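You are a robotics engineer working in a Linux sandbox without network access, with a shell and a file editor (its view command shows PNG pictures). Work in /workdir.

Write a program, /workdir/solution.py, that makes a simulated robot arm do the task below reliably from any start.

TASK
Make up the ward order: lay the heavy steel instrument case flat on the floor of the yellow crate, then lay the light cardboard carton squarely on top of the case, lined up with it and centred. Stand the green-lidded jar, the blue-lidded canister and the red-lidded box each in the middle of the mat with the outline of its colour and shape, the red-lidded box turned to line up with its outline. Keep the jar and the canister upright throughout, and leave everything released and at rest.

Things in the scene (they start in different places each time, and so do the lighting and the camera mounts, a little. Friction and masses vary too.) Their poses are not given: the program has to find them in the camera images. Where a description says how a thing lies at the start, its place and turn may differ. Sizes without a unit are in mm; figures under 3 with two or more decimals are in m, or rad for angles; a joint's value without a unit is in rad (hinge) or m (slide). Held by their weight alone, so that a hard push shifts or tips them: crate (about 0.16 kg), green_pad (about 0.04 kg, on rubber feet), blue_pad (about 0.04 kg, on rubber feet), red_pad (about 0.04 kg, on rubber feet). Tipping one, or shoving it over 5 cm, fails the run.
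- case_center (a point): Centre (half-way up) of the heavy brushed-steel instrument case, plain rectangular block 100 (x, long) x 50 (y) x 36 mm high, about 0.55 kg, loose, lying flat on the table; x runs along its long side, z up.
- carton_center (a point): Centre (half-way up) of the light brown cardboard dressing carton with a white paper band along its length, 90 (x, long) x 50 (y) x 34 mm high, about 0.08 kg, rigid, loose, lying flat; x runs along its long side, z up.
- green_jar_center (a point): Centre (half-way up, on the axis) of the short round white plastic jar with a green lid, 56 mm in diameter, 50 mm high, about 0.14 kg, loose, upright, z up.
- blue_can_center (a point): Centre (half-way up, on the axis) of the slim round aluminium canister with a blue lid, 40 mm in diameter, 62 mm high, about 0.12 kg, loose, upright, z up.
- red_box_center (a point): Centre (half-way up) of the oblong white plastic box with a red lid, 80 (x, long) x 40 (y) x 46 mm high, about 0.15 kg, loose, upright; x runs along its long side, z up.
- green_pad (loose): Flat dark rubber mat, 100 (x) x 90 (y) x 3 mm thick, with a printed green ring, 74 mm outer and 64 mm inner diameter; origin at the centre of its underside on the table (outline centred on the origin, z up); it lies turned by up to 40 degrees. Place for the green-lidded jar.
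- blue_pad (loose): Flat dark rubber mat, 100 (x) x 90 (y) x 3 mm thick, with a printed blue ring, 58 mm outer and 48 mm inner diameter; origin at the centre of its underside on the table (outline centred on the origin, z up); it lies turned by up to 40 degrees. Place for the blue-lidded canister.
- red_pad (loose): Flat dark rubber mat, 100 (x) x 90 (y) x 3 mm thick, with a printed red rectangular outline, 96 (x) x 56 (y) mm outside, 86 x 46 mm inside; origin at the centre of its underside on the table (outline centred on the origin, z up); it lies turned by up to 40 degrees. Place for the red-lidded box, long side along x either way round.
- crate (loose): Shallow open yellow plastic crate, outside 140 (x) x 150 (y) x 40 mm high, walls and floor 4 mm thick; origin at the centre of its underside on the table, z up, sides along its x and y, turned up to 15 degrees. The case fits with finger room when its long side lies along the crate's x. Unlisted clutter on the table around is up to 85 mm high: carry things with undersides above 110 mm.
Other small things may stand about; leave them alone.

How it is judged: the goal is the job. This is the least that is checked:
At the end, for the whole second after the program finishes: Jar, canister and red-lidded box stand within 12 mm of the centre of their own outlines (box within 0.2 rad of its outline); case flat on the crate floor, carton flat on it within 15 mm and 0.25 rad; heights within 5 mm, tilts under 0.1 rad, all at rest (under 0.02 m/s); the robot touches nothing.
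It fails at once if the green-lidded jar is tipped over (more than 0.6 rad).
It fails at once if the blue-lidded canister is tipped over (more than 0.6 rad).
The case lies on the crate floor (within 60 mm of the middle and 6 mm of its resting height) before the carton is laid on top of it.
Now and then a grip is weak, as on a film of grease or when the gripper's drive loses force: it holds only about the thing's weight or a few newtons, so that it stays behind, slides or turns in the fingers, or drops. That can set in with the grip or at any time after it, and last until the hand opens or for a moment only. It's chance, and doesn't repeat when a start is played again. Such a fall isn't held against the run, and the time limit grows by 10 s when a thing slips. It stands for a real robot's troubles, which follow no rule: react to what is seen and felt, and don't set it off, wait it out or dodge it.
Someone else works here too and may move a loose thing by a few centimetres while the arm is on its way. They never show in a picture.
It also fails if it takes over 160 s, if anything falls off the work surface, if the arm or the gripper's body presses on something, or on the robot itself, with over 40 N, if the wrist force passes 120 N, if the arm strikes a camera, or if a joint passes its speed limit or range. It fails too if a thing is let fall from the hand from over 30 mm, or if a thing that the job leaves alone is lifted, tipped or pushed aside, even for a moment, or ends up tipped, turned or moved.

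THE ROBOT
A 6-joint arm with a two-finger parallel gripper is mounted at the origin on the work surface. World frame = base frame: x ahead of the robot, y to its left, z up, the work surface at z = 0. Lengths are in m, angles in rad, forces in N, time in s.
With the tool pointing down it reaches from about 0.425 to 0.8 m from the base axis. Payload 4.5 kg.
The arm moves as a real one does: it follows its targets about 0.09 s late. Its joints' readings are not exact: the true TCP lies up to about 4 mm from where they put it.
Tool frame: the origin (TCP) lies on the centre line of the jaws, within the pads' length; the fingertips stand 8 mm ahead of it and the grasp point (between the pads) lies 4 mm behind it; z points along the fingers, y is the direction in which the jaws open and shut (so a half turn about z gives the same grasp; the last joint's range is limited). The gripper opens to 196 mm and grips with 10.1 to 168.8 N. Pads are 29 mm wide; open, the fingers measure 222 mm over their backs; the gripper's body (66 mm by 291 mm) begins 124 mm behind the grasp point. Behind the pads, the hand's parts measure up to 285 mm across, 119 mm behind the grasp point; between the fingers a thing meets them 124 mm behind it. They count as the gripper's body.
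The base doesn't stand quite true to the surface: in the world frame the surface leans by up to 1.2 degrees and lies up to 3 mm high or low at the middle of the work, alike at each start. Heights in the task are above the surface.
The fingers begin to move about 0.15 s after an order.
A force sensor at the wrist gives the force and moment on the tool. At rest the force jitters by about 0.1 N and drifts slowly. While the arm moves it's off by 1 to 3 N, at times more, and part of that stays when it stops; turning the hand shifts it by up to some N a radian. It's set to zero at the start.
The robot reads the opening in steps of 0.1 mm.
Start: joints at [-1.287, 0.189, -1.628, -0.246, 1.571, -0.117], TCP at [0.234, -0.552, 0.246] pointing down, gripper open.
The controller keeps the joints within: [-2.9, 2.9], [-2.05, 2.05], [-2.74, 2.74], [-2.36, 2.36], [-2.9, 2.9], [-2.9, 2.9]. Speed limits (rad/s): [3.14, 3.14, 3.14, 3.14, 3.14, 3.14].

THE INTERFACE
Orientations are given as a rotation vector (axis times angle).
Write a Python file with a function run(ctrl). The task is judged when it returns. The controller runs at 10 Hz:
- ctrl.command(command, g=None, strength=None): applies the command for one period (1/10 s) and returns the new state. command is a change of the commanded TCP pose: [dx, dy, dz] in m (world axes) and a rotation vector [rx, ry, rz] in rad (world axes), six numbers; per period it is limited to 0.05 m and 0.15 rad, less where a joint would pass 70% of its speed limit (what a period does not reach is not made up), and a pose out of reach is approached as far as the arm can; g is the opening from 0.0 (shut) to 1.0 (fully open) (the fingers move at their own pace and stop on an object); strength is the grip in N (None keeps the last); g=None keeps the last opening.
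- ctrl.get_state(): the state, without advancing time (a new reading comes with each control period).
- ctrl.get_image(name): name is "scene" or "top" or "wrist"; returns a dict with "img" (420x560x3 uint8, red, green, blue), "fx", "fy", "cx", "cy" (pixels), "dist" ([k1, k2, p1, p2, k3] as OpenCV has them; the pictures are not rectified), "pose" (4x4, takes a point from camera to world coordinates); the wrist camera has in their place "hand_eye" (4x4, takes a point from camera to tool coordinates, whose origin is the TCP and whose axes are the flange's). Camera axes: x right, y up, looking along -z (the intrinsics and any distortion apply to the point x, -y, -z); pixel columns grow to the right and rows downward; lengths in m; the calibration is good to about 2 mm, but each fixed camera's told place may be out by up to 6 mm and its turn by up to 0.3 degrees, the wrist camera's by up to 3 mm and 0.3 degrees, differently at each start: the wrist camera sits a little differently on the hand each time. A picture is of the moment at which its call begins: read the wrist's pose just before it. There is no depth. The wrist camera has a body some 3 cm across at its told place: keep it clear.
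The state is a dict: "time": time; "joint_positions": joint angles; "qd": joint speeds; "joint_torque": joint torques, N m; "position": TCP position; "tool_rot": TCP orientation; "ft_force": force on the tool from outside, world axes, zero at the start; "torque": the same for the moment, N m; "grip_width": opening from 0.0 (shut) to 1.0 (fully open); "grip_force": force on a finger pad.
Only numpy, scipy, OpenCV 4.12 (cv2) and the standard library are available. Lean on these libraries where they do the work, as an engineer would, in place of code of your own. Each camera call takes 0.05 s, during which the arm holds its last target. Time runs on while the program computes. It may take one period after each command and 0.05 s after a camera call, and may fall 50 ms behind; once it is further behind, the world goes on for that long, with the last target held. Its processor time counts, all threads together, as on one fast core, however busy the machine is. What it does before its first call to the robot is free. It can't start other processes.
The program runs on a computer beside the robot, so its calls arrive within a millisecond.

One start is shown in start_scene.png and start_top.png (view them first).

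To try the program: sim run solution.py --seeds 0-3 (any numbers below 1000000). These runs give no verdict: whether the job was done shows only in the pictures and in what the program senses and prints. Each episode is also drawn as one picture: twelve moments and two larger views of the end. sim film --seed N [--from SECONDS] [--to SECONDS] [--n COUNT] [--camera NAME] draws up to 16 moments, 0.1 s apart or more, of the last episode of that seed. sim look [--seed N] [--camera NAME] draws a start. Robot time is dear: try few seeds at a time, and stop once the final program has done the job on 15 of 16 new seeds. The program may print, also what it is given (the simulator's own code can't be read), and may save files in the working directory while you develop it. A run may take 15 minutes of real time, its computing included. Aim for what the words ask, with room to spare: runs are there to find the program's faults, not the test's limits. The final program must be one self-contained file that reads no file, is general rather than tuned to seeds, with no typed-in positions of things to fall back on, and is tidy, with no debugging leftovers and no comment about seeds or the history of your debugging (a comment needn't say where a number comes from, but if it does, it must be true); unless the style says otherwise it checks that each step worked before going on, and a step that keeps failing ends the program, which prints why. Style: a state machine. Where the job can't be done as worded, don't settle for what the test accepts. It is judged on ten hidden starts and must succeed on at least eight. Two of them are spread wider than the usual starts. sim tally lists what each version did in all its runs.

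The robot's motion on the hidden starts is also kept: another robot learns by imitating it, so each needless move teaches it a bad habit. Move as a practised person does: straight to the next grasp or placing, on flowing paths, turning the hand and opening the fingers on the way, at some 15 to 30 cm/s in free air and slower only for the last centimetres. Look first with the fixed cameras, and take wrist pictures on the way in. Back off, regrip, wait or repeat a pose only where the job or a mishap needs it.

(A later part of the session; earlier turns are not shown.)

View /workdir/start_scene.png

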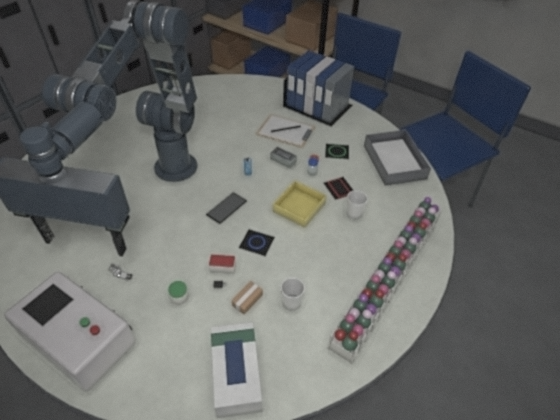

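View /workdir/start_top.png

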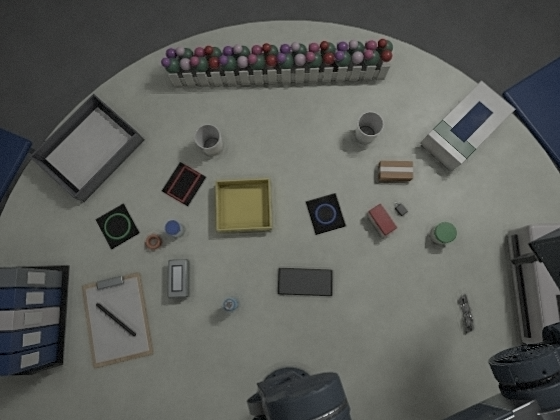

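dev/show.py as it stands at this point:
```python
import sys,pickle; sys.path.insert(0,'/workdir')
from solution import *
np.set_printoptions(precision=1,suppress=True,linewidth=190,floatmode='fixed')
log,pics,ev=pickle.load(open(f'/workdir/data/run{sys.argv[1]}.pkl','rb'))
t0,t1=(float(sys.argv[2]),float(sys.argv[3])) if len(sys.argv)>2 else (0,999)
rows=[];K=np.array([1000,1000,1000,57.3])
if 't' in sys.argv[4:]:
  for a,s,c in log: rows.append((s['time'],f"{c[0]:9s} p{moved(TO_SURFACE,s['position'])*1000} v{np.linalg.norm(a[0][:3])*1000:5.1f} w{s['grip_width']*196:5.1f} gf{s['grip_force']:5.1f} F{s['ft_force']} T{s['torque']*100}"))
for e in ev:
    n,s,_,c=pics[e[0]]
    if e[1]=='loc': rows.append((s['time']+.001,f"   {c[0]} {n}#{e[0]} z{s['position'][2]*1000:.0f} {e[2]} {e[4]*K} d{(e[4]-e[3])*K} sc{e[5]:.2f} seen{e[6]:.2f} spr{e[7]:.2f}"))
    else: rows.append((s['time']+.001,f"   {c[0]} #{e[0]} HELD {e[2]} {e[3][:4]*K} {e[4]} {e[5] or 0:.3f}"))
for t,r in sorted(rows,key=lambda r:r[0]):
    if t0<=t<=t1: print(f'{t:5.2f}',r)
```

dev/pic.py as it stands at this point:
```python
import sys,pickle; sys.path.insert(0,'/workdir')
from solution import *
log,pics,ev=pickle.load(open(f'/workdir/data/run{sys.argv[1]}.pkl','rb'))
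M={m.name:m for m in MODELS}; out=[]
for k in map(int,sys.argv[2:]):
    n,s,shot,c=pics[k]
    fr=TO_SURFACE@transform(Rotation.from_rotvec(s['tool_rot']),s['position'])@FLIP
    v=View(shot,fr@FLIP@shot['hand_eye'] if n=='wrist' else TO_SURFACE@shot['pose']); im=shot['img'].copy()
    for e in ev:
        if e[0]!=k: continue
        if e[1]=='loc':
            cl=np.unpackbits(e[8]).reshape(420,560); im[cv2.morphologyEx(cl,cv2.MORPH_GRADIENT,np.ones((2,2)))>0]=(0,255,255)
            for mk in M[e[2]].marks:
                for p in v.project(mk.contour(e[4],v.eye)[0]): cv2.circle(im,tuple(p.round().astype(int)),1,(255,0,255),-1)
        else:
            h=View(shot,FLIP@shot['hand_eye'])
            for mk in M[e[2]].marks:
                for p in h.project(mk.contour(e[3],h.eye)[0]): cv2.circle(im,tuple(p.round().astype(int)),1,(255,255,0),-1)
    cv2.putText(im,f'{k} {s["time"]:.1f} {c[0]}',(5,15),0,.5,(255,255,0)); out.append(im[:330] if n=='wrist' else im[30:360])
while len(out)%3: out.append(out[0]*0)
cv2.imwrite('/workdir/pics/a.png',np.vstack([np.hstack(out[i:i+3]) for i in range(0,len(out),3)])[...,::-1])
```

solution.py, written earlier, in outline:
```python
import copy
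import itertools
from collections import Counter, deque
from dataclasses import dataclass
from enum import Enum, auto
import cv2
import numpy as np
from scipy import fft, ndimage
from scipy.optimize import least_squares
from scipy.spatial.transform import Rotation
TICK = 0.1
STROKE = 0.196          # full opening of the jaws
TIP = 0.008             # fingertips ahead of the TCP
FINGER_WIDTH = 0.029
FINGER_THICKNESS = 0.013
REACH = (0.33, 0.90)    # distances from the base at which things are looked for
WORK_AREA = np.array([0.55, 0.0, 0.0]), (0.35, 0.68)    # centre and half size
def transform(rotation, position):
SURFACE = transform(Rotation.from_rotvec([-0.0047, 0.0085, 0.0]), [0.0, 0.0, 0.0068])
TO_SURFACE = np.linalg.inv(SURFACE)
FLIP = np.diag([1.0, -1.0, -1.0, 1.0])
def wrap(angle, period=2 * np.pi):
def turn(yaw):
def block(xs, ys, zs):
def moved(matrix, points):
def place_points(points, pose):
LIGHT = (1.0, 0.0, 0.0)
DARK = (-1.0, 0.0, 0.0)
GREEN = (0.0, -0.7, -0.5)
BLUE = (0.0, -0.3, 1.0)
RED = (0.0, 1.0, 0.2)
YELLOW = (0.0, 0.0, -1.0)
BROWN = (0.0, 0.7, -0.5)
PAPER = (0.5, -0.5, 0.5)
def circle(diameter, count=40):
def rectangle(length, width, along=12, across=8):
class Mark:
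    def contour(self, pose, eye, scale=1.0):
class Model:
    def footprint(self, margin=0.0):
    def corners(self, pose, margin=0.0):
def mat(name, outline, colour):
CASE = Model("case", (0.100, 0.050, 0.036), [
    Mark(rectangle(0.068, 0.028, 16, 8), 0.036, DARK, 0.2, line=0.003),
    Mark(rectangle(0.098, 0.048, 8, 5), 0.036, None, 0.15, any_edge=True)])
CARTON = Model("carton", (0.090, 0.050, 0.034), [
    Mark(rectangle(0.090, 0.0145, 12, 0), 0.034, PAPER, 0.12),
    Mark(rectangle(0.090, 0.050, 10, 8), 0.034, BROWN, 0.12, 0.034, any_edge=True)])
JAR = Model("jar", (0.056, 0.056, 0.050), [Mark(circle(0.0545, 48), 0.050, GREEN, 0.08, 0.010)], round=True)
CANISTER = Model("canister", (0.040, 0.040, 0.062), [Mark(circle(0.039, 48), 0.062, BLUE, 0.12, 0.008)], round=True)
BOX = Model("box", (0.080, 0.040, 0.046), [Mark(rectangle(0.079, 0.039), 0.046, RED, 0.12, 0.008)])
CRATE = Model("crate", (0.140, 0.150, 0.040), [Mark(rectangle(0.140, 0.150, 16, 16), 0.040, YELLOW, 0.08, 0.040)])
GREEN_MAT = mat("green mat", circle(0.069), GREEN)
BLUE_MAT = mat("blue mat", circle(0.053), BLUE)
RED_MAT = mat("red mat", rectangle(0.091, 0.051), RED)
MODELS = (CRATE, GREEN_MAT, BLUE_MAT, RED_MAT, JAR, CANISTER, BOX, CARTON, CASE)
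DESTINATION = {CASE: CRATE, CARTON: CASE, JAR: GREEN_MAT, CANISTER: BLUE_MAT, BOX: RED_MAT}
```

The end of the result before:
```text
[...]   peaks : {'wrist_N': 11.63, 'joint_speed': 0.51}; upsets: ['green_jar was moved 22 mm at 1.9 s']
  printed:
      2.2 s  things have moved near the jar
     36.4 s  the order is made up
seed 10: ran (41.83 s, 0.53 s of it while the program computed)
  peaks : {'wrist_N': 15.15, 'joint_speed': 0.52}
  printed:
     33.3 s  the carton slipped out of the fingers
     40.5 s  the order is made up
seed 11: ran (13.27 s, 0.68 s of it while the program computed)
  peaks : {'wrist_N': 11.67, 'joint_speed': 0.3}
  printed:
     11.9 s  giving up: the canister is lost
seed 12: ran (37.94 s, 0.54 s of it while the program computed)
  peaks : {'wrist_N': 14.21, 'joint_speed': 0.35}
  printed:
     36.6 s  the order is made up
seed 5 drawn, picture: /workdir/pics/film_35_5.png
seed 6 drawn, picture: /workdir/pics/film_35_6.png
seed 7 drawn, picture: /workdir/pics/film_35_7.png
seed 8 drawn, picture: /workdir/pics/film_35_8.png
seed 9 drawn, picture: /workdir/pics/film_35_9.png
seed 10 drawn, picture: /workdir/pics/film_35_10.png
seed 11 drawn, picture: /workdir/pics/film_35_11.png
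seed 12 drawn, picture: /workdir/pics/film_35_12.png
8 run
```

```bash
cd /workdir; python3 dev/show.py 5 10.6 14.5 t; echo; python3 dev/show.py 5 19.6 22 t; echo;  python3 dev/show.py 10 31.8 34.4 t; echo; python3 dev/show.py 11 7 14 t; python3 dev/show.py 8 1 5; for i in 5 6 7 8 9 10 12; do python3 dev/show.py $i | grep HELD | awk '{printf "%s:%s ", substr($5,1,3), $(NF-3)}'; echo; done
```

```text
10.69 approach  p[610.0 241.2  63.2] v 15.4 w 63.9 gf  0.0 F[-1.0 -0.7 -1.2] T[-5.0 -1.6  2.3]
10.79 approach  p[609.2 241.1  48.5] v 10.1 w 63.9 gf  0.0 F[ 0.0 -0.6 -1.6] T[-2.0  3.4  2.0]
10.89 approach  p[609.0 241.3  39.4] v  5.2 w 63.9 gf  0.0 F[-0.6 -1.3 -1.2] T[-5.8 -0.1  3.2]
10.99 approach  p[609.0 241.4  34.8] v  2.0 w 63.9 gf  0.0 F[-0.2 -0.9 -0.5] T[-3.6 -1.6  3.5]
11.09 grip      p[609.0 241.6  33.1] v  0.4 w 63.9 gf  0.0 F[ 0.1 -0.8 -0.2] T[-3.3 -2.6  2.9]
11.19 grip      p[609.0 241.6  32.7] v  0.0 w 59.2 gf  0.0 F[ 0.1 -0.9 -0.1] T[-4.4 -3.0  2.2]
11.29 grip      p[609.0 241.7  32.5] v  0.0 w 40.0 gf  0.0 F[ 0.3 -1.4  0.2] T[-18.8  -8.4   2.5]
11.39 grip      p[609.0 241.7  32.6] v  0.0 w 39.4 gf 20.0 F[-0.3 -1.0  1.3] T[-11.7  10.4   1.5]
11.54 carry     p[608.8 241.6  32.5] v  2.6 w 39.7 gf  5.4 F[ 0.6 -0.9 -0.2] T[ -2.2 -17.0   1.5]
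11.64 carry     p[607.3 241.2  34.7] v  7.7 w 39.7 gf  4.7 F[-0.5 -0.6 -1.8] T[-0.7  5.2  2.4]
11.74 carry     p[607.5 241.2  44.6] v 15.3 w 39.7 gf  4.7 F[-0.4 -1.4 -3.3] T[-3.7  0.7  5.8]
11.74    carry #19 HELD canister [  0.4  -0.9 -45.1 -11.2] sag 12.5 sc 0.87/0.80 0.000
11.74    carry wrist#19 z45 blue mat [535.9 329.5  -0.0   0.6] d[ 48.0 -28.0   0.0 -17.2] sc0.00 seen0.14 sprinf
11.89 carry     p[608.1 241.4  62.7] v 20.4 w 39.6 gf  4.6 F[-0.3 -1.6 -3.5] T[-1.2  1.0  2.0]
11.99 carry     p[608.1 241.4  82.5] v 23.0 w 12.8 gf  0.0 F[ 1.0 -0.4 -1.1] T[-2.5 -6.8  0.9]
12.09 find      p[610.0 241.9 100.8] v  0.0 w  1.6 gf  0.0 F[ 1.3 -0.0  6.0] T[  0.1 -11.5   3.6]
12.19 find      p[609.1 241.7 101.6] v  0.0 w  5.3 gf  0.0 F[-0.3 -1.0 -0.3] T[-4.8  3.5  1.7]
12.29 find      p[609.0 241.6 101.5] v  0.0 w 24.5 gf  0.0 F[-0.2 -0.7 -0.0] T[-4.4 -3.2  2.5]
12.39 find      p[608.3 241.5 101.2] v  2.6 w 46.3 gf  0.0 F[ 0.3 -1.0 -0.8] T[-4.5 -3.2  2.9]
12.49 find      p[607.6 241.3 103.6] v  5.8 w 61.4 gf  0.0 F[-0.3 -0.6 -1.1] T[-3.3 -1.0  2.9]
12.59 find      p[608.1 241.4 110.8] v  9.0 w 63.6 gf  0.0 F[-0.2 -1.0 -0.5] T[-4.3 -0.4  2.7]
12.69 find      p[608.7 241.5 120.0] v  7.1 w 63.9 gf  0.0 F[-0.1 -0.9  0.2] T[-4.3 -5.1  3.8]
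12.79 find      p[609.0 241.6 126.7] v  3.9 w 63.9 gf  0.0 F[-0.1 -0.8  1.4] T[-0.9 -1.2  2.6]
12.79    find wrist#20 z127 canister [607.8 240.1  -0.0   0.0] d[-0.8 -0.4 -0.0 -0.0] sc1.00 seen1.00 spr0.20
12.94 approach  p[608.8 241.6 129.8] v  0.7 w 63.9 gf  0.0 F[-0.0 -0.9 -0.0] T[-4.2 -3.1  2.2]
13.04 approach  p[608.5 241.4 130.0] v  0.4 w 63.9 gf  0.0 F[-0.3 -0.7 -0.3] T[-4.6 -1.5  2.6]
13.14 approach  p[608.5 241.4 130.4] v  0.6 w 63.9 gf  0.0 F[ 0.1 -0.8  0.0] T[-4.6 -4.2  2.7]
13.14    approach wrist#21 z131 canister [607.8 240.1  -0.0   0.0] d[-0.1 -0.0 -0.0 -0.0] sc1.00 seen1.00 spr0.20
13.29 approach  p[608.0 241.0 129.8] v  2.6 w 63.9 gf  0.0 F[-0.2 -0.8 -0.4] T[-5.2 -3.5  2.7]
13.39 approach  p[608.4 240.7 127.0] v  7.7 w 63.9 gf  0.0 F[-0.4 -0.9  1.8] T[-5.1 -3.3  3.1]
13.49 approach  p[608.5 240.5 117.1] v 15.3 w 63.9 gf  0.0 F[ 0.2 -1.1  2.2] T[-3.9 -3.3  2.9]
13.49    approach wrist#22 z118 canister [607.9 240.2  -0.0   0.0] d[ 0.2  0.1 -0.0  0.0] sc1.00 seen1.00 spr0.20
13.64 approach  p[608.3 240.3  99.5] v 19.6 w 63.9 gf  0.0 F[ 0.0 -0.3  3.2] T[-3.0 -6.9  4.0]
13.74 approach  p[608.4 240.4  81.2] v 19.8 w 63.9 gf  0.0 F[ 0.8 -2.1  0.4] T[-5.6 -2.8  4.3]
13.84 approach  p[607.7 240.2  61.9] v 15.4 w 63.9 gf  0.0 F[-0.5 -1.4 -0.6] T[-5.9  0.2  3.0]
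13.94 approach  p[607.5 240.1  47.6] v 10.1 w 63.9 gf  0.0 F[-0.2 -1.1 -1.1] T[-5.5  1.8  3.0]
14.04 approach  p[607.5 240.1  38.5] v  5.2 w 63.9 gf  0.0 F[-0.3 -0.8 -1.7] T[-5.3 -0.2  3.5]
14.14 approach  p[607.8 240.2  34.3] v  2.0 w 63.9 gf  0.0 F[-0.9 -0.7 -0.4] T[-4.5 -0.1  3.8]
14.24 grip      p[608.0 240.2  32.8] v  0.4 w 63.9 gf  0.0 F[ 0.0 -0.6 -0.2] T[-3.7 -1.0  2.2]
14.34 grip      p[608.2 240.2  32.5] v  0.0 w 59.2 gf  0.0 F[-0.0 -0.7 -0.2] T[-4.2 -2.7  3.0]
14.44 grip      p[608.1 240.2  32.5] v  0.0 w 40.0 gf  0.0 F[-0.1 -0.1 -0.1] T[-1.1 -2.9  3.2]

19.69 approach  p[465.0 478.8 100.7] v 20.5 w 63.9 gf  0.0 F[ 0.8 -0.0  2.9] T[-4.5 -9.2  4.8]
19.79 approach  p[464.5 481.1  81.6] v 21.1 w 63.9 gf  0.0 F[1.3 0.2 0.6] T[-2.8 -4.4  6.1]
19.89 approach  p[463.5 481.1  60.7] v 17.7 w 63.9 gf  0.0 F[ 0.2 -1.0 -1.6] T[-11.0  -1.8   6.4]
19.99 approach  p[462.9 481.2  44.1] v 12.3 w 63.9 gf  0.0 F[ 0.5 -2.3 -0.9] T[-10.3  -2.4   7.0]
20.09 approach  p[462.5 481.4  32.7] v  7.3 w 63.9 gf  0.0 F[-0.5 -2.1 -1.0] T[-8.2 -3.6  4.1]
20.19 approach  p[462.3 481.6  26.3] v  2.9 w 63.9 gf  0.0 F[ 0.4 -1.7 -0.5] T[-9.4 -1.8  5.1]
20.29 grip      p[462.2 481.8  23.6] v  0.9 w 63.9 gf  0.0 F[ 0.0 -1.4 -0.6] T[-7.9 -2.4  5.5]
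20.39 grip      p[462.1 482.0  22.8] v  0.0 w 59.2 gf  0.0 F[ 0.3 -1.5  0.0] T[-7.7 -3.7  5.7]
20.49 grip      p[461.9 482.1  22.6] v  0.0 w 40.0 gf  1.6 F[-1.8 -0.5 -0.5] T[  1.2 -17.2   4.9]
20.59 grip      p[462.0 482.0  22.6] v  0.0 w 39.9 gf 20.0 F[-0.1 -2.4  2.1] T[-33.7  13.6   6.4]
20.74 carry     p[461.9 481.9  22.6] v  2.6 w 39.9 gf  6.0 F[ 1.0 -1.4 -0.3] T[  2.3 -15.7   5.2]
20.84 carry     p[460.7 480.9  24.7] v  7.7 w 39.9 gf  5.3 F[ 0.4 -1.8 -2.6] T[-13.3  -9.5   6.2]
20.94 carry     p[460.7 480.9  34.6] v 15.3 w 39.9 gf  5.3 F[ 0.5 -1.6 -1.3] T[-6.3  2.5  5.9]
21.04 carry     p[461.0 481.2  51.4] v 20.4 w 39.7 gf  5.0 F[-0.1 -1.8 -0.7] T[-5.4 -1.0  6.2]
21.14 carry     p[461.4 481.6  72.7] v 23.0 w  7.3 gf  0.0 F[ 1.2 -1.9  0.3] T[-7.3 -8.7  7.7]
21.24 find      p[462.7 482.7  90.7] v  0.0 w  0.9 gf  0.0 F[ 2.3 -0.5  6.6] T[ -0.5 -14.5   5.3]
21.34 find      p[462.0 482.1  91.5] v  0.0 w  5.3 gf  0.0 F[ 0.5 -1.3  0.3] T[-11.1  -0.4   5.9]
21.44 find      p[461.8 482.0  91.4] v  0.0 w 24.5 gf  0.0 F[ 0.6 -1.2  0.2] T[-6.2 -5.5  4.6]
21.54 find      p[461.3 481.6  91.1] v  2.6 w 46.2 gf  0.0 F[ 0.2 -1.4 -0.8] T[-8.8 -3.6  5.5]
21.64 find      p[460.8 481.1  93.8] v  6.9 w 61.4 gf  0.0 F[-0.2 -1.7 -1.1] T[-9.7 -4.6  6.6]
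21.74 find      p[461.1 481.4 102.4] v 11.2 w 63.6 gf  0.0 F[ 0.3 -1.8 -1.2] T[-4.9 -5.6  4.1]
21.84 find      p[461.6 481.9 114.2] v 10.4 w 63.9 gf  0.0 F[ 1.3 -1.2  0.4] T[-4.8 -7.5  5.2]
21.94 find      p[462.0 482.2 124.1] v  6.1 w 63.9 gf  0.0 F[ 0.9 -1.7  1.4] T[-6.5 -8.6  6.0]
21.94    find wrist#35 z125 box [462.4 481.0  -0.0  85.5] d[-0.2  0.0 -0.0 -0.1] sc1.00 seen1.00 spr0.25

31.88 approach  p[ 371.2 -288.9   80.4] v 21.6 w 74.0 gf  0.0 F[ 0.4 -0.5  0.2] T[ 0.7 -1.4 -0.2]
31.98 approach  p[ 370.8 -288.9   59.4] v 18.7 w 74.0 gf  0.0 F[ 0.1 -0.1 -0.1] T[ 1.5 -1.0 -0.2]
31.98    approach wrist#51 z64 carton [ 370.1 -288.5   -0.0  -82.4] d[ 0.0  0.1 -0.0  0.1] sc0.97 seen0.87 spr0.36
32.13 approach  p[ 370.6 -288.7   40.7] v 13.2 w 74.0 gf  0.0 F[-0.4 -0.1  1.2] T[ 0.2 -3.3  0.3]
32.23 approach  p[ 370.7 -288.9   30.1] v  8.1 w 74.0 gf  0.0 F[-0.1  0.1 -1.5] T[ 2.7 -0.7 -0.0]
32.33 approach  p[ 370.5 -288.7   22.9] v  3.3 w 74.0 gf  0.0 F[-0.0 -0.3 -1.1] T[ 3.1 -0.8  0.7]
32.43 grip      p[ 370.5 -288.7   19.8] v  1.1 w 74.0 gf  0.0 F[-0.5 -0.1 -0.6] T[ 1.7 -3.8  0.7]
32.53 grip      p[ 370.4 -288.8   18.8] v  0.0 w 69.2 gf  0.0 F[-0.7  0.1 -0.3] T[ 1.2 -2.0  1.2]
32.63 grip      p[ 370.3 -288.8   18.6] v  0.0 w 50.0 gf  0.0 F[-1.3 -0.3 -0.1] T[-6.8  9.1  1.1]
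32.73 grip      p[ 370.4 -288.9   18.6] v  0.0 w 49.7 gf 20.0 F[-1.2  1.0  2.6] T[25.7 22.2 -0.9]
32.88 carry     p[ 370.0 -288.5   18.6] v  2.6 w 49.9 gf  2.6 F[-0.1 -0.3 -0.4] T[-4.8 -8.3  1.5]
32.98 carry     p[ 369.2 -287.7   21.6] v  7.7 w 49.9 gf  2.2 F[-0.1 -0.5 -1.3] T[ 4.4 -4.6  1.0]
33.08 carry     p[ 369.2 -287.9   31.3] v 15.3 w 49.9 gf  2.2 F[-0.3  0.3 -1.8] T[ 1.5 -7.5  0.2]
33.18 carry     p[ 369.3 -288.2   47.7] v 20.4 w 38.6 gf  0.0 F[-1.2 -0.5 -1.5] T[-2.0 -4.7  0.4]
33.28 carry     p[ 369.5 -288.6   68.7] v 23.0 w  5.9 gf  0.0 F[-0.2  0.5 -0.8] T[-1.0 -5.3 -0.4]
33.38 find      p[ 370.4 -289.6   85.9] v  0.0 w  0.7 gf  0.0 F[-0.3  0.1  5.1] T[-4.8 -9.7  0.7]
33.48 find      p[ 369.9 -289.0   87.0] v  0.0 w  5.3 gf  0.0 F[ 0.1  0.2 -0.3] T[ 1.2 -2.9  0.7]
33.58 find      p[ 369.7 -288.7   86.8] v  0.0 w 24.5 gf  0.0 F[-0.1 -0.0 -0.3] T[ 0.3 -5.0  1.1]
33.68 find      p[ 369.5 -288.2   87.1] v  2.6 w 46.2 gf  0.0 F[-0.1  0.1 -1.0] T[ 2.2 -3.3  0.6]
33.78 find      p[ 369.4 -288.1   90.8] v  7.3 w 67.4 gf  0.0 F[-0.7 -0.4 -1.2] T[ 2.0 -2.4  1.8]
33.88 find      p[ 369.7 -288.3   99.6] v 12.1 w 73.2 gf  0.0 F[ 0.6 -0.1 -1.5] T[ 1.7 -1.7  0.4]
33.98 find      p[ 369.9 -288.5  111.5] v 11.8 w 73.9 gf  0.0 F[0.2 0.1 0.6] T[ 0.3 -4.4 -0.0]
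34.08 find      p[ 370.2 -288.7  122.3] v  7.0 w 74.0 gf  0.0 F[ 0.4 -0.5  1.3] T[-0.7 -4.0 -0.2]
34.08    find wrist#53 z127 carton [ 371.0 -287.7   -0.0  -82.3] d[ 0.1  0.7 -0.0  0.1] sc0.93 seen1.00 spr0.27
34.23 approach  p[ 370.2 -288.7  128.6] v  2.2 w 74.0 gf  0.0 F[-0.4  0.2  0.2] T[ 2.2 -1.9  0.5]
34.33 approach  p[ 370.1 -288.3  129.8] v  0.3 w 74.0 gf  0.0 F[-0.0 -0.2  0.5] T[ 2.0 -1.6 -0.0]

 7.08 set_down  p[529.6 186.9  43.7] v  9.0 w 55.1 gf 20.0 F[-0.2  0.1 -2.1] T[-0.1  0.1 -0.0]
 7.17 set_down  p[529.0 186.8  35.9] v  4.2 w 55.1 gf 20.0 F[-0.9 -0.3 -1.9] T[ 0.3 -0.2 -0.5]
 7.28 set_down  p[529.1 186.8  32.4] v  1.6 w 55.1 gf 20.0 F[ 0.1  0.2 -1.6] T[ 0.9 -1.0  0.5]
 7.38 set_down  p[530.0 187.0  32.0] v  0.5 w 55.1 gf 20.0 F[-4.6 -1.3 10.7] T[-62.5 159.4  -1.7]
 7.47 release   p[530.1 187.1  32.0] v  2.0 w 55.1 gf 20.0 F[-1.5 -0.9  7.4] T[-32.3  65.6   1.0]
 7.58 release   p[529.3 186.9  32.0] v  0.0 w 60.0 gf  0.0 F[-0.2 -0.1  0.3] T[ 2.5 -0.8 -0.5]
 7.67 release   p[528.6 186.7  32.3] v  2.6 w 66.3 gf  0.0 F[-0.1  0.0 -0.2] T[-0.3 -1.0 -0.8]
 7.78 release   p[528.3 186.7  36.2] v  7.7 w 67.0 gf  0.0 F[ 0.1 -1.0 -0.5] T[ 0.4 -0.4 -0.6]
 7.88 release   p[528.4 186.7  46.0] v 15.3 w 67.2 gf  0.0 F[-0.4 -0.5 -1.1] T[ 1.1 -2.0 -1.0]
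 7.97 release   p[528.7 186.7  62.5] v 20.4 w 67.2 gf  0.0 F[-0.2  0.8 -0.0] T[ 1.8 -4.6 -0.8]
 8.07 release   p[529.1 186.7  83.1] v 21.1 w 67.2 gf  0.0 F[-0.4 -0.6 -0.5] T[ 1.8 -5.9 -0.2]
 8.08    release wrist#14 z85 jar [527.8 186.1   3.0  20.0] d[-1.2  0.5  0.0  0.0] sc0.95 seen0.90 spr0.24
 8.08    release wrist#14 z85 green mat [528.2 186.0  -0.0  23.3] d[ 0.1  0.4 -0.0 -0.2] sc1.00 seen0.26 spr0.35
 8.22 approach  p[529.0 187.2 104.6] v 16.9 w 67.2 gf  0.0 F[ 0.5 -1.0 -1.6] T[-6.3 -3.7 -0.7]
 8.32 approach  p[526.6 191.1 118.1] v 13.4 w 67.2 gf  0.0 F[ 1.4 -1.8  0.9] T[ -8.1 -11.5  -0.5]
 8.43 approach  p[520.9 201.3 126.8] v 19.1 w 62.6 gf  0.0 F[ 0.4 -1.3  1.8] T[-13.6 -14.8  -1.4]
 8.53 approach  p[511.0 218.8 130.3] v 24.9 w 58.5 gf  0.0 F[ 1.0 -1.9 -0.3] T[ -8.9 -12.4  -1.6]
 8.62 approach  p[497.8 240.8 130.9] v 28.0 w 58.1 gf  0.0 F[ 0.0 -1.2  0.9] T[-4.0 -6.6  0.3]
 8.72 approach  p[483.1 264.7 130.6] v 28.0 w 58.1 gf  0.0 F[-0.1  0.4 -0.4] T[ 0.9 -3.6 -0.6]
 8.82 approach  p[468.5 288.7 130.5] v 28.0 w 58.1 gf  0.0 F[ 0.0 -1.3  0.4] T[ 1.1 -4.0  0.0]
 8.93 approach  p[453.9 312.7 130.9] v 28.0 w 58.1 gf  0.0 F[ 0.1 -1.6  1.9] T[ 1.2 -3.8 -0.3]
 9.03 approach  p[439.7 336.8 131.2] v 28.0 w 58.1 gf  0.0 F[-0.2 -2.1  0.2] T[ 1.3 -3.3  0.2]
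 9.12 approach  p[425.2 360.8 131.2] v 28.0 w 58.1 gf  0.0 F[-0.4 -2.2  0.3] T[ 1.4 -3.3  0.1]
 9.22 approach  p[410.9 384.8 131.2] v 28.0 w 58.1 gf  0.0 F[ 0.8 -1.5  1.3] T[ 0.1 -3.9  0.1]
 9.32 approach  p[396.5 408.8 131.3] v 28.0 w 58.1 gf  0.0 F[0.5 1.5 0.1] T[ 1.5 -4.9 -0.7]
 9.43 approach  p[382.1 432.8 131.3] v 28.0 w 58.1 gf  0.0 F[-0.1  0.5 -0.3] T[ 1.2 -3.6  0.2]
 9.53 approach  p[367.7 456.8 131.3] v 28.0 w 58.1 gf  0.0 F[ 0.8 -0.3 -1.5] T[ 0.4 -4.3 -0.2]
 9.62 approach  p[353.3 480.9 131.3] v 28.0 w 58.1 gf  0.0 F[-0.0  0.0 -0.6] T[ 0.8 -3.8  0.1]
 9.72 approach  p[338.9 504.9 131.3] v 28.0 w 58.1 gf  0.0 F[ 0.7  0.1 -0.2] T[ 0.9 -4.4 -0.0]
 9.82 approach  p[324.6 528.9 131.3] v 28.0 w 58.1 gf  0.0 F[ 0.9 -0.8 -0.6] T[ 0.8 -3.4  0.3]
 9.93 approach  p[310.3 552.6 131.3] v 26.7 w 58.1 gf  0.0 F[ 0.0 -1.0  0.9] T[ 2.2 -1.2 -0.2]
10.03 approach  p[297.1 574.4 131.3] v 22.2 w 58.1 gf  0.0 F[-0.1  1.2 -0.0] T[7.7 1.3 0.9]
10.12 approach  p[286.4 591.8 131.3] v 14.7 w 58.1 gf  0.0 F[0.1 1.6 0.9] T[12.5  6.1 -0.0]
10.13    approach wrist#15 z133 canister [299.1 596.7   0.0  -0.0] d[ 23.0 -12.4   0.0   0.0] sc0.17 seen1.00 spr0.83
10.28 approach  p[279.2 603.5 131.0] v  6.7 w 58.1 gf  0.0 F[ 1.5 -0.8  0.5] T[-2.6 -5.6 -0.5]
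10.38 approach  p[276.9 607.6 130.7] v  1.8 w 58.1 gf  0.0 F[ 0.0  1.1 -0.3] T[ 7.9  1.1 -0.4]
10.47 approach  p[276.1 608.9 130.5] v  0.0 w 58.1 gf  0.0 F[ 0.4  0.8 -0.2] T[ 4.3 -1.6 -0.2]
10.48    approach wrist#16 z132 canister [241.2 635.0   0.0  -0.0] d[-34.9  25.9   0.0  -0.0] sc0.44 seen0.58 spr0.44
10.62 approach  p[276.2 608.9 130.3] v  0.0 w 58.1 gf  0.0 F[ 0.7  0.1 -0.1] T[ 1.5 -3.1  0.1]
10.72 approach  p[276.2 608.9 130.2] v  0.0 w 58.1 gf  0.0 F[ 0.6  0.1 -0.2] T[ 1.5 -4.2 -0.1]
10.82 approach  p[276.2 608.9 130.2] v  0.0 w 58.1 gf  0.0 F[0.7 0.2 0.0] T[ 1.1 -3.2  0.8]
10.83    approach wrist#17 z132 canister [241.1 634.8   0.0  -0.0] d[-35.0  25.7   0.0  -0.0] sc0.44 seen0.60 spr0.43
10.97 approach  p[276.1 608.9 130.1] v  0.0 w 58.1 gf  0.0 F[ 0.7  0.0 -0.1] T[-0.2 -3.5 -0.5]
11.07 approach  p[276.1 609.0 130.1] v  0.0 w 58.1 gf  0.0 F[ 0.8  0.1 -0.0] T[ 2.0 -2.9 -0.4]
11.18 approach  p[276.1 609.0 130.1] v  0.0 w 58.1 gf  0.0 F[ 0.7  0.1 -0.1] T[ 1.1 -3.4  0.2]
11.18    approach wrist#18 z132 canister [241.1 634.5   0.0  -0.0] d[-35.0  25.4   0.0   0.0] sc0.43 seen0.60 spr0.44
11.32 find      p[276.1 609.0 130.1] v  0.0 w 58.1 gf  0.0 F[ 0.7  0.1 -0.2] T[ 1.4 -2.7 -0.0]
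11.43 find      p[276.1 609.0 130.2] v  0.0 w 58.1 gf  0.0 F[ 0.7  0.1 -0.1] T[ 1.8 -3.3  0.8]
11.53 find      p[276.1 609.0 130.1] v  0.0 w 58.1 gf  0.0 F[ 0.7  0.0 -0.0] T[ 1.8 -3.3 -0.5]
11.62 find      p[276.1 609.0 130.1] v  0.0 w 58.1 gf  0.0 F[ 0.7 -0.0 -0.2] T[ 0.1 -2.7 -0.3]
11.72 find      p[276.1 609.0 130.1] v  0.0 w 58.1 gf  0.0 F[0.8 0.1 0.0] T[ 1.0 -3.0 -0.2]
11.82 find      p[276.1 609.0 130.1] v  0.0 w 58.1 gf  0.0 F[ 0.7  0.0 -0.1] T[ 1.6 -2.6  0.1]
11.93 find      p[276.1 609.0 130.1] v  0.0 w 58.1 gf  0.0 F[ 0.7  0.1 -0.2] T[ 0.5 -2.9  0.0]
11.93    find wrist#19 z132 canister [241.0 634.8   0.0  -0.0] d[-35.1  25.7   0.0   0.0] sc0.42 seen0.60 spr0.44
 2.48    approach wrist#3 z165 case [ 346.5 -272.3   -0.0  -54.0] d[-12.2  -4.4   0.0  -0.7] sc0.34 seen0.46 spr0.47
 2.83    approach wrist#4 z140 case [ 358.1 -262.2   -0.0  -54.3] d[-0.6  5.7 -0.0 -1.1] sc0.97 seen1.00 spr0.20
 2.83    approach wrist#4 z140 crate [479.5 -69.3   0.0   7.3] d[20.1  5.5 -0.0 -0.7] sc0.93 seen0.23 spr1000.00
 3.18    approach wrist#5 z122 case [ 357.9 -262.6   -0.0  -54.3] d[-0.2 -0.4 -0.0 -0.0] sc0.90 seen1.00 spr0.20
 3.53    approach wrist#6 z64 case [ 358.1 -262.7   -0.0  -54.4] d[ 0.2 -0.1 -0.0 -0.0] sc0.95 seen0.91 spr0.22
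 4.83    carry #8 HELD case [  0.1   0.7 -18.4  -0.1] sag 0.4 sc 0.87/0.93 0.000
 4.83    carry wrist#8 z73 crate [469.4 -70.5   0.0   6.9] d[10.0  4.3  0.0 -1.1] sc1.00 seen0.12 spr1000.00
cas:-0.2 cas:-0.2 cas:-0.1 cas:0.2 cas:0.1 cas:-0.3 cas:-0.3 can:12.5 can:-0.7 can:-0.9 can:-0.9 can:-0.2 can:0.3 box:0.1 box:-0.1 box:1.3 box:-0.2 box:-0.5 box:-0.9 box:-1.0 box:-1.6 box:-1.0 car:-0.5 car:-0.7 car:-1.0 car:0.4 car:0.8 jar:-0.9 jar:-0.6 jar:-0.6 jar:-3.5 jar:-4.2 jar:-2.6 jar:-0.7 
box:-0.5 box:-1.4 box:-1.8 box:-0.3 box:-1.5 box:-3.0 box:-3.3 box:-2.2 box:-1.2 cas:0.1 cas:0.2 cas:0.4 cas:0.2 cas:0.2 cas:0.3 can:-1.5 can:-1.4 can:0.1 can:-0.1 can:0.3 can:-1.6 can:-1.9 can:-0.7 car:-0.2 car:-0.7 car:-1.0 car:-0.5 car:-0.8 car:0.0 jar:-1.8 jar:-3.7 jar:-3.4 jar:-5.4 jar:-6.1 jar:-5.9 jar:-6.0 jar:-5.4 
cas:0.0 cas:0.4 cas:1.1 cas:0.7 cas:0.7 cas:0.6 jar:0.2 jar:0.1 jar:0.4 jar:0.5 jar:0.3 jar:0.5 jar:0.3 box:-0.1 box:0.5 box:1.4 box:1.0 box:1.2 car:-0.1 car:-0.4 car:0.4 car:-0.0 car:1.1 car:1.2 can:-0.3 can:0.0 can:0.7 can:0.3 can:0.5 can:-0.1 can:0.2 can:0.6 
cas:0.4 cas:0.4 cas:0.7 cas:0.7 cas:0.5 jar:-0.3 jar:-1.3 jar:-2.2 jar:-1.5 jar:-1.3 jar:-0.0 can:-0.6 can:-1.1 can:-0.1 can:0.1 can:0.1 can:0.8 can:1.3 can:1.4 can:2.7 box:-1.4 box:-2.6 box:-2.6 box:-2.4 box:-2.8 box:-2.2 box:-1.4 car:0.3 car:-0.1 car:0.9 car:-0.5 car:-0.3 car:-0.4 
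jar:-1.9 jar:-2.1 jar:-1.6 jar:-1.6 jar:-1.6 jar:-0.9 cas:-0.5 cas:-0.5 cas:-0.3 cas:-0.6 cas:-1.3 cas:-1.3 car:0.3 car:0.2 car:-0.3 car:-0.7 car:-0.4 car:-0.1 can:-0.7 can:-2.7 can:-2.8 can:-2.5 can:-2.1 box:-0.4 box:2.0 box:-2.6 box:-2.2 box:-2.5 box:-2.4 
jar:-0.6 jar:-3.1 jar:-4.7 jar:-5.4 jar:-6.1 jar:-5.5 jar:-1.0 cas:0.2 cas:0.3 cas:0.3 cas:0.4 cas:0.4 can:-1.4 can:-1.7 can:-2.1 can:-1.7 can:-2.2 can:-2.1 box:0.2 box:1.2 box:-1.6 box:-2.5 box:-3.4 box:-3.4 box:-3.3 box:-3.2 box:-2.6 car:0.1 car:-0.1 car:0.3 car:-0.0 car:-0.4 
can:0.5 can:0.4 can:0.6 can:0.3 can:2.1 can:1.4 can:0.7 can:0.9 can:0.6 cas:0.4 cas:-0.1 cas:-0.2 cas:-0.2 cas:-0.2 car:-0.3 car:-0.7 car:0.9 car:-0.1 car:1.7 box:-1.8 box:-1.9 box:-0.6 box:0.2 box:0.7 box:0.3 box:-0.3 box:1.0 jar:-0.2 jar:-2.8 jar:-3.1 jar:-3.6 jar:-1.1 jar:-1.3 jar:0.4
```

```bash
cd /workdir; cat > dev/t6.py <<'E'
import sys,pickle,glob; sys.path.insert(0,'/workdir')
from solution import *
np.set_printoptions(precision=2,suppress=True,linewidth=190)
A=[];b=[];sup={'case':.004,'carton':.04}
for r in sys.argv[1:]:
    log,pics,ev=pickle.load(open(f'/workdir/data/run{r}.pkl','rb')); o=[];prev=None;last={}
    for i,(a,s,c) in enumerate(log[:-1]):
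        nx=log[i+1][2][0]; p=moved(TO_SURFACE,s['position'])
        if c[0]=='grip' and nx!='grip': g=p
        if c[0]=='set_down' and nx=='release':
            d=p[2]-g[2]-sup.get(c[1],.003); A.append([*(p-g)[:2],1]);b.append(d); o.append('%s %.1f F%.0f'%(c[1][:3],d*1000,s['ft_force'][2]))
    ys={e[2]:e[3][:2]*1000 for e in ev if e[1]=='held'}
    print(r,o,[ys[k] for k in ys if k in('case','carton','box')])
A,b=np.array(A),np.array(b);x=np.linalg.lstsq(A,b,rcond=None)[0];print(x*1000,b.std()*1000,(b-A@x).std()*1000,np.abs(b-A@x).max()*1000)
E
python3 dev/t6.py 3 4 5 6 7 8 9 10 11 12
```

```text
3 ['jar 0.6 F9', 'cas -0.3 F0', 'can -0.2 F20', 'box 0.2 F7', 'car 0.6 F13'] [array([-0.22,  0.25]), array([0.38, 0.05]), array([0.76, 0.27])]
4 ['can -0.0 F4', 'box 1.2 F4', 'jar -0.5 F11', 'cas 0.4 F5', 'car -0.4 F4'] [array([ 0.27, -0.5 ]), array([ 0.95, -0.26]), array([ 0.67, -0.49])]
5 ['cas -0.5 F6', 'can 0.4 F7', 'box 1.0 F11', 'car -0.5 F11', 'jar 1.3 F11'] [array([ 0.26, -1.17]), array([-0.23, -1.26]), array([-3.72, -1.08])]
6 ['box -0.4 F16', 'cas 0.6 F1', 'can 1.5 F8', 'car -0.7 F4', 'jar -0.4 F8'] [array([-0.2 , -1.24]), array([ 0.94, -0.85]), array([-0.46, -0.65])]
7 ['cas -0.3 F7', 'jar -0.4 F8', 'box 0.8 F18', 'car -0.7 F7', 'can -0.3 F16'] [array([0.63, 0.63]), array([-0.23,  0.51]), array([0.04, 0.59])]
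8 ['cas -0.4 F9', 'jar 0.8 F13', 'can -0.6 F8', 'box 0.6 F17', 'car 0.4 F7'] [array([0.15, 0.74]), array([-0.37,  0.34]), array([-0.43,  0.71])]
9 ['jar -0.4 F10', 'cas -0.5 F8', 'car -0.5 F11', 'can 0.4 F6', 'box 0.3 F5'] [array([-0.45, -1.42]), array([-0.02, -1.25]), array([-0.97, -1.78])]
10 ['jar -0.3 F14', 'cas 0.2 F-2', 'can -0.1 F9', 'box 1.3 F6', 'car -0.8 F6'] [array([0.43, 1.61]), array([-0.32,  1.37]), array([-0.06,  1.51])]
11 ['jar 4.4 F11'] []
12 ['can -0.4 F9', 'cas 0.0 F6', 'car 0.5 F8', 'box 1.2 F11', 'jar 0.7 F13'] [array([0.58, 0.32]), array([ 0.09, -0.  ]), array([ 0.41, -0.08])]
[-0.91 -1.07  0.3 ] 0.8789399149185317 0.7490243185154024 4.777592661591026
```

```bash
cd /workdir; python3 dev/show.py 11 2.5 7.2 t | cut -c1-120; python3 dev/show.py 5 25 34 | grep -i carton; python3 dev/pic.py 11 5 6 7 10 13 14
```

View /workdir/pics/a.png

```text
 2.58 approach  p[ 357.3 -338.0   61.1] v 17.3 w 80.1 gf  0.0 F[-0.1 -0.3 -0.2] T[ 4.5 -0.9  0.1]
 2.67 approach  p[ 357.0 -338.1   45.0] v 11.9 w 80.1 gf  0.0 F[-0.2 -0.1 -0.9] T[ 3.4 -1.5 -0.2]
 2.77 approach  p[ 356.8 -338.3   34.2] v  6.9 w 80.1 gf  0.0 F[ 0.1 -0.1 -0.0] T[ 2.1 -1.2 -0.1]
 2.88 approach  p[ 356.8 -338.4   28.3] v  2.8 w 80.1 gf  0.0 F[ 0.1 -0.5 -0.3] T[ 2.2 -1.4  0.1]
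 2.98 grip      p[ 356.6 -338.6   25.7] v  0.8 w 80.1 gf  0.0 F[-0.0 -0.2  0.3] T[ 1.7 -2.3  0.9]
 3.08 grip      p[ 356.5 -338.6   24.8] v  0.0 w 75.2 gf  0.0 F[ 0.2 -0.2  0.2] T[ 1.9 -2.5  0.5]
 3.17 grip      p[ 356.5 -338.6   24.6] v  0.0 w 56.0 gf  0.0 F[1.1 0.5 0.5] T[  5.9 -17.2  -0.4]
 3.27 grip      p[ 356.4 -338.7   24.6] v  0.0 w 55.0 gf 20.0 F[-0.2  0.8  2.7] T[24.2  8.2 -1.4]
 3.38 grip      p[ 356.4 -338.8   24.6] v  0.0 w 55.0 gf 20.0 F[-0.2  1.3  4.7] T[34.4 12.1  0.0]
 3.52 carry     p[ 356.1 -338.5   24.6] v  2.6 w 55.0 gf 20.0 F[ 0.5 -1.1  0.3] T[-13.4 -11.3  -0.3]
 3.62 carry     p[ 355.0 -337.2   27.1] v  7.7 w 55.0 gf 20.0 F[ 0.2 -0.0 -2.8] T[ 6.9  1.8 -0.4]
 3.73 carry     p[ 355.1 -337.5   36.9] v 15.3 w 55.0 gf 20.0 F[-0.9  0.5 -2.9] T[ 0.4 -3.3 -0.1]
 3.83 carry     p[ 355.2 -337.8   53.4] v 20.4 w 55.0 gf 20.0 F[ 0.6 -0.4 -3.5] T[-0.1 -3.1  0.5]
 3.92 carry     p[ 355.3 -338.3   74.4] v 23.0 w 55.0 gf 20.0 F[ 0.3  0.2 -2.2] T[-0.7 -4.0 -0.0]
 3.93    carry #7 HELD jar [  0.4  -1.7 -24.6  67.0] sag -1.3 sc 0.77/0.86 0.000
 4.08 carry     p[ 355.5 -338.0   98.6] v 21.4 w 55.0 gf 20.0 F[-0.1 -1.2 -4.3] T[-0.7  2.6 -0.5]
 4.17 carry     p[ 356.5 -334.5  117.0] v 18.5 w 55.0 gf 20.0 F[-0.7 -1.5 -1.5] T[-12.0  -1.9  -0.1]
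 4.28 carry     p[ 359.8 -326.0  132.9] v 18.6 w 55.0 gf 20.0 F[-0.6 -1.3 -1.3] T[-18.7  -0.8  -0.0]
 4.38 carry     p[ 365.3 -309.9  142.2] v 23.2 w 55.0 gf 20.0 F[ 1.0 -2.3  0.5] T[-16.3  -1.0  -0.6]
 4.47 carry     p[ 372.7 -287.6  146.1] v 27.0 w 55.0 gf 20.0 F[ 0.3 -0.3  0.2] T[-8.3 -3.3  0.1]
 4.48    carry #8 HELD jar [  0.4  -1.7 -24.6  67.0] sag -6.1 sc 0.73/0.86 0.000
 4.62 carry     p[ 381.2 -259.9  146.7] v 28.0 w 55.0 gf 20.0 F[-2.4 -3.4 -0.6] T[-42.3   9.5  -0.5]
 4.72 carry     p[ 389.2 -234.9  146.6] v 28.0 w 55.0 gf 20.0 F[-1.2 -0.4 -2.4] T[-3.0 -2.5 -1.4]
 4.83 carry     p[ 397.7 -208.3  146.6] v 28.0 w 55.0 gf 20.0 F[-0.4 -0.2 -1.5] T[ 0.5 -3.4 -0.6]
 4.92 carry     p[ 406.2 -181.6  146.6] v 28.0 w 55.0 gf 20.0 F[ 0.4 -0.2 -1.6] T[-0.3 -4.5 -0.5]
 5.03 carry     p[ 414.7 -154.9  146.6] v 28.0 w 55.0 gf 20.0 F[-0.2 -1.7 -1.2] T[ 0.7 -3.2 -0.2]
 5.03    carry #9 HELD jar [  0.4  -1.7 -24.6  67.0] sag -6.8 sc 0.76/0.86 0.000
 5.17 carry     p[ 423.5 -126.3  146.6] v 28.0 w 55.0 gf 20.0 F[-1.0 -2.8 -0.4] T[-40.1  11.1  -1.2]
 5.28 carry     p[ 431.0 -101.4  146.5] v 28.0 w 55.0 gf 20.0 F[ 0.2 -1.6 -1.5] T[-2.9 -2.5 -0.8]
 5.38 carry     p[439.2 -74.7 146.4] v 28.0 w 55.0 gf 13.5 F[-1.0  0.4 -1.0] T[-0.1 -1.0  0.4]
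 5.47 carry     p[447.7 -48.0 146.4] v 28.0 w 55.1 gf 20.0 F[ 0.3 -0.2 -1.3] T[ 0.3 -3.7  0.2]
 5.58 carry     p[456.2 -21.4 146.4] v 28.0 w 55.1 gf 20.0 F[ 0.4 -1.1 -0.8] T[-0.2 -3.4 -0.6]
 5.58    carry #10 HELD jar [  0.4  -1.7 -24.6  67.0] sag 3.3 sc 0.74/0.86 0.000
 5.58    carry wrist#10 z149 green mat [566.8 180.5  -0.0  33.0] d[44.0 -8.0  0.0  8.6] sc0.00 seen0.14 sprinf
 5.72 carry     p[465.1   7.1 146.3] v 28.0 w 55.1 gf 20.0 F[-1.6 -5.3 -1.2] T[-41.5   9.5  -0.5]
 5.83 carry     p[473.2  31.7 146.5] v 28.0 w 55.1 gf 20.0 F[-0.4 -2.1 -1.8] T[-3.4 -2.8 -0.4]
 5.92 carry     p[481.8  58.3 146.5] v 28.0 w 55.1 gf 20.0 F[ 1.2  0.2 -1.6] T[ 0.2 -4.0  0.5]
 5.93    carry #11 HELD jar [  0.4  -1.7 -24.6  67.0] sag 4.5 sc 0.83/0.86 0.000
 5.93    carry wrist#11 z149 green mat [531.7 186.8  -0.0  23.2] d[ 8.9 -1.8 -0.0 -1.2] sc0.98 seen0.32 spr0.34
 6.08 carry     p[491.2  86.9 146.7] v 28.0 w 55.1 gf 20.0 F[-1.9 -3.4 -1.0] T[-42.3   8.8  -1.3]
 6.17 carry     p[500.2 111.5 146.9] v 28.5 w 55.1 gf 20.0 F[-0.7 -0.7 -1.4] T[-4.4 -0.2 -0.0]
 6.28 carry     p[510.4 137.3 146.4] v 26.1 w 55.1 gf 20.0 F[ 0.1 -0.3 -0.6] T[ 6.0 -3.9 -0.3]
 6.28    carry #12 HELD jar [  0.4  -1.7 -24.6  67.0] sag -1.6 sc 0.75/0.86 0.000
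 6.28    carry wrist#12 z148 green mat [530.9 186.7  -0.0  23.5] d[-0.8 -0.0 -0.0  0.3] sc0.98 seen0.33 spr0.34
 6.42 carry     p[520.1 161.7 141.8] v 21.7 w 55.1 gf 20.0 F[-0.7 -2.1 -1.0] T[-24.2   7.4  -0.3]
 6.53 carry     p[527.3 176.3 132.8] v 18.5 w 55.1 gf 20.0 F[0.2 1.6 0.3] T[ 16.9 -14.4   0.5]
 6.62 carry     p[531.6 184.6 116.8] v 20.8 w 55.1 gf 20.0 F[ 0.6  2.6 -0.4] T[ 15.0 -13.4   0.8]
 6.63    carry #13 HELD jar [  0.4  -1.7 -24.6  67.0] sag 0.3 sc 0.80/0.86 0.000
 6.63    carry wrist#13 z118 green mat [528.1 185.6  -0.0  23.4] d[-2.8 -1.1 -0.0 -0.1] sc1.00 seen0.46 spr0.26
 6.78 carry     p[532.6 187.4  94.7] v 21.8 w 55.1 gf 20.0 F[1.4 0.5 2.1] T[  6.2 -12.9   0.4]
 6.88 carry     p[532.2 187.4  75.2] v 19.2 w 55.1 gf 20.0 F[ 0.4  0.6 -1.3] T[ 0.3 -2.6  0.7]
 6.97 carry     p[530.7 187.1  56.8] v 14.2 w 55.1 gf 20.0 F[ 0.8 -0.8 -2.2] T[0.3 0.1 0.1]
 7.08 set_down  p[529.6 186.9  43.7] v  9.0 w 55.1 gf 20.0 F[-0.2  0.1 -2.1] T[-0.1  0.1 -0.0]
 7.17 set_down  p[529.0 186.8  35.9] v  4.2 w 55.1 gf 20.0 F[-0.9 -0.3 -1.9] T[ 0.3 -0.2 -0.5]
30.94    approach wrist#49 z134 carton [ 485.5 -275.5   -0.0  -68.5] d[ 1.6 -6.8 -0.0 -0.9] sc0.94 seen0.92 spr0.28
31.29    approach wrist#50 z122 carton [ 485.2 -275.6   -0.0  -68.0] d[-0.3 -0.1 -0.0  0.5] sc0.91 seen1.00 spr0.28
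31.64    approach wrist#51 z63 carton [ 486.9 -279.3   -0.0  -68.1] d[ 1.7 -3.6 -0.0 -0.1] sc0.94 seen0.87 spr0.42
32.94    carry #53 HELD carton [ -3.7  -1.1 -18.2  -0.2] sag -0.5 sc 0.88/0.92 0.000
33.49    carry #54 HELD carton [ -3.7  -1.1 -18.2  -0.2] sag -0.7 sc 0.85/0.92 0.000
33.84    carry #55 HELD carton [ -3.7  -1.1 -18.2  -0.2] sag -1.0 sc 0.79/0.92 0.000
```

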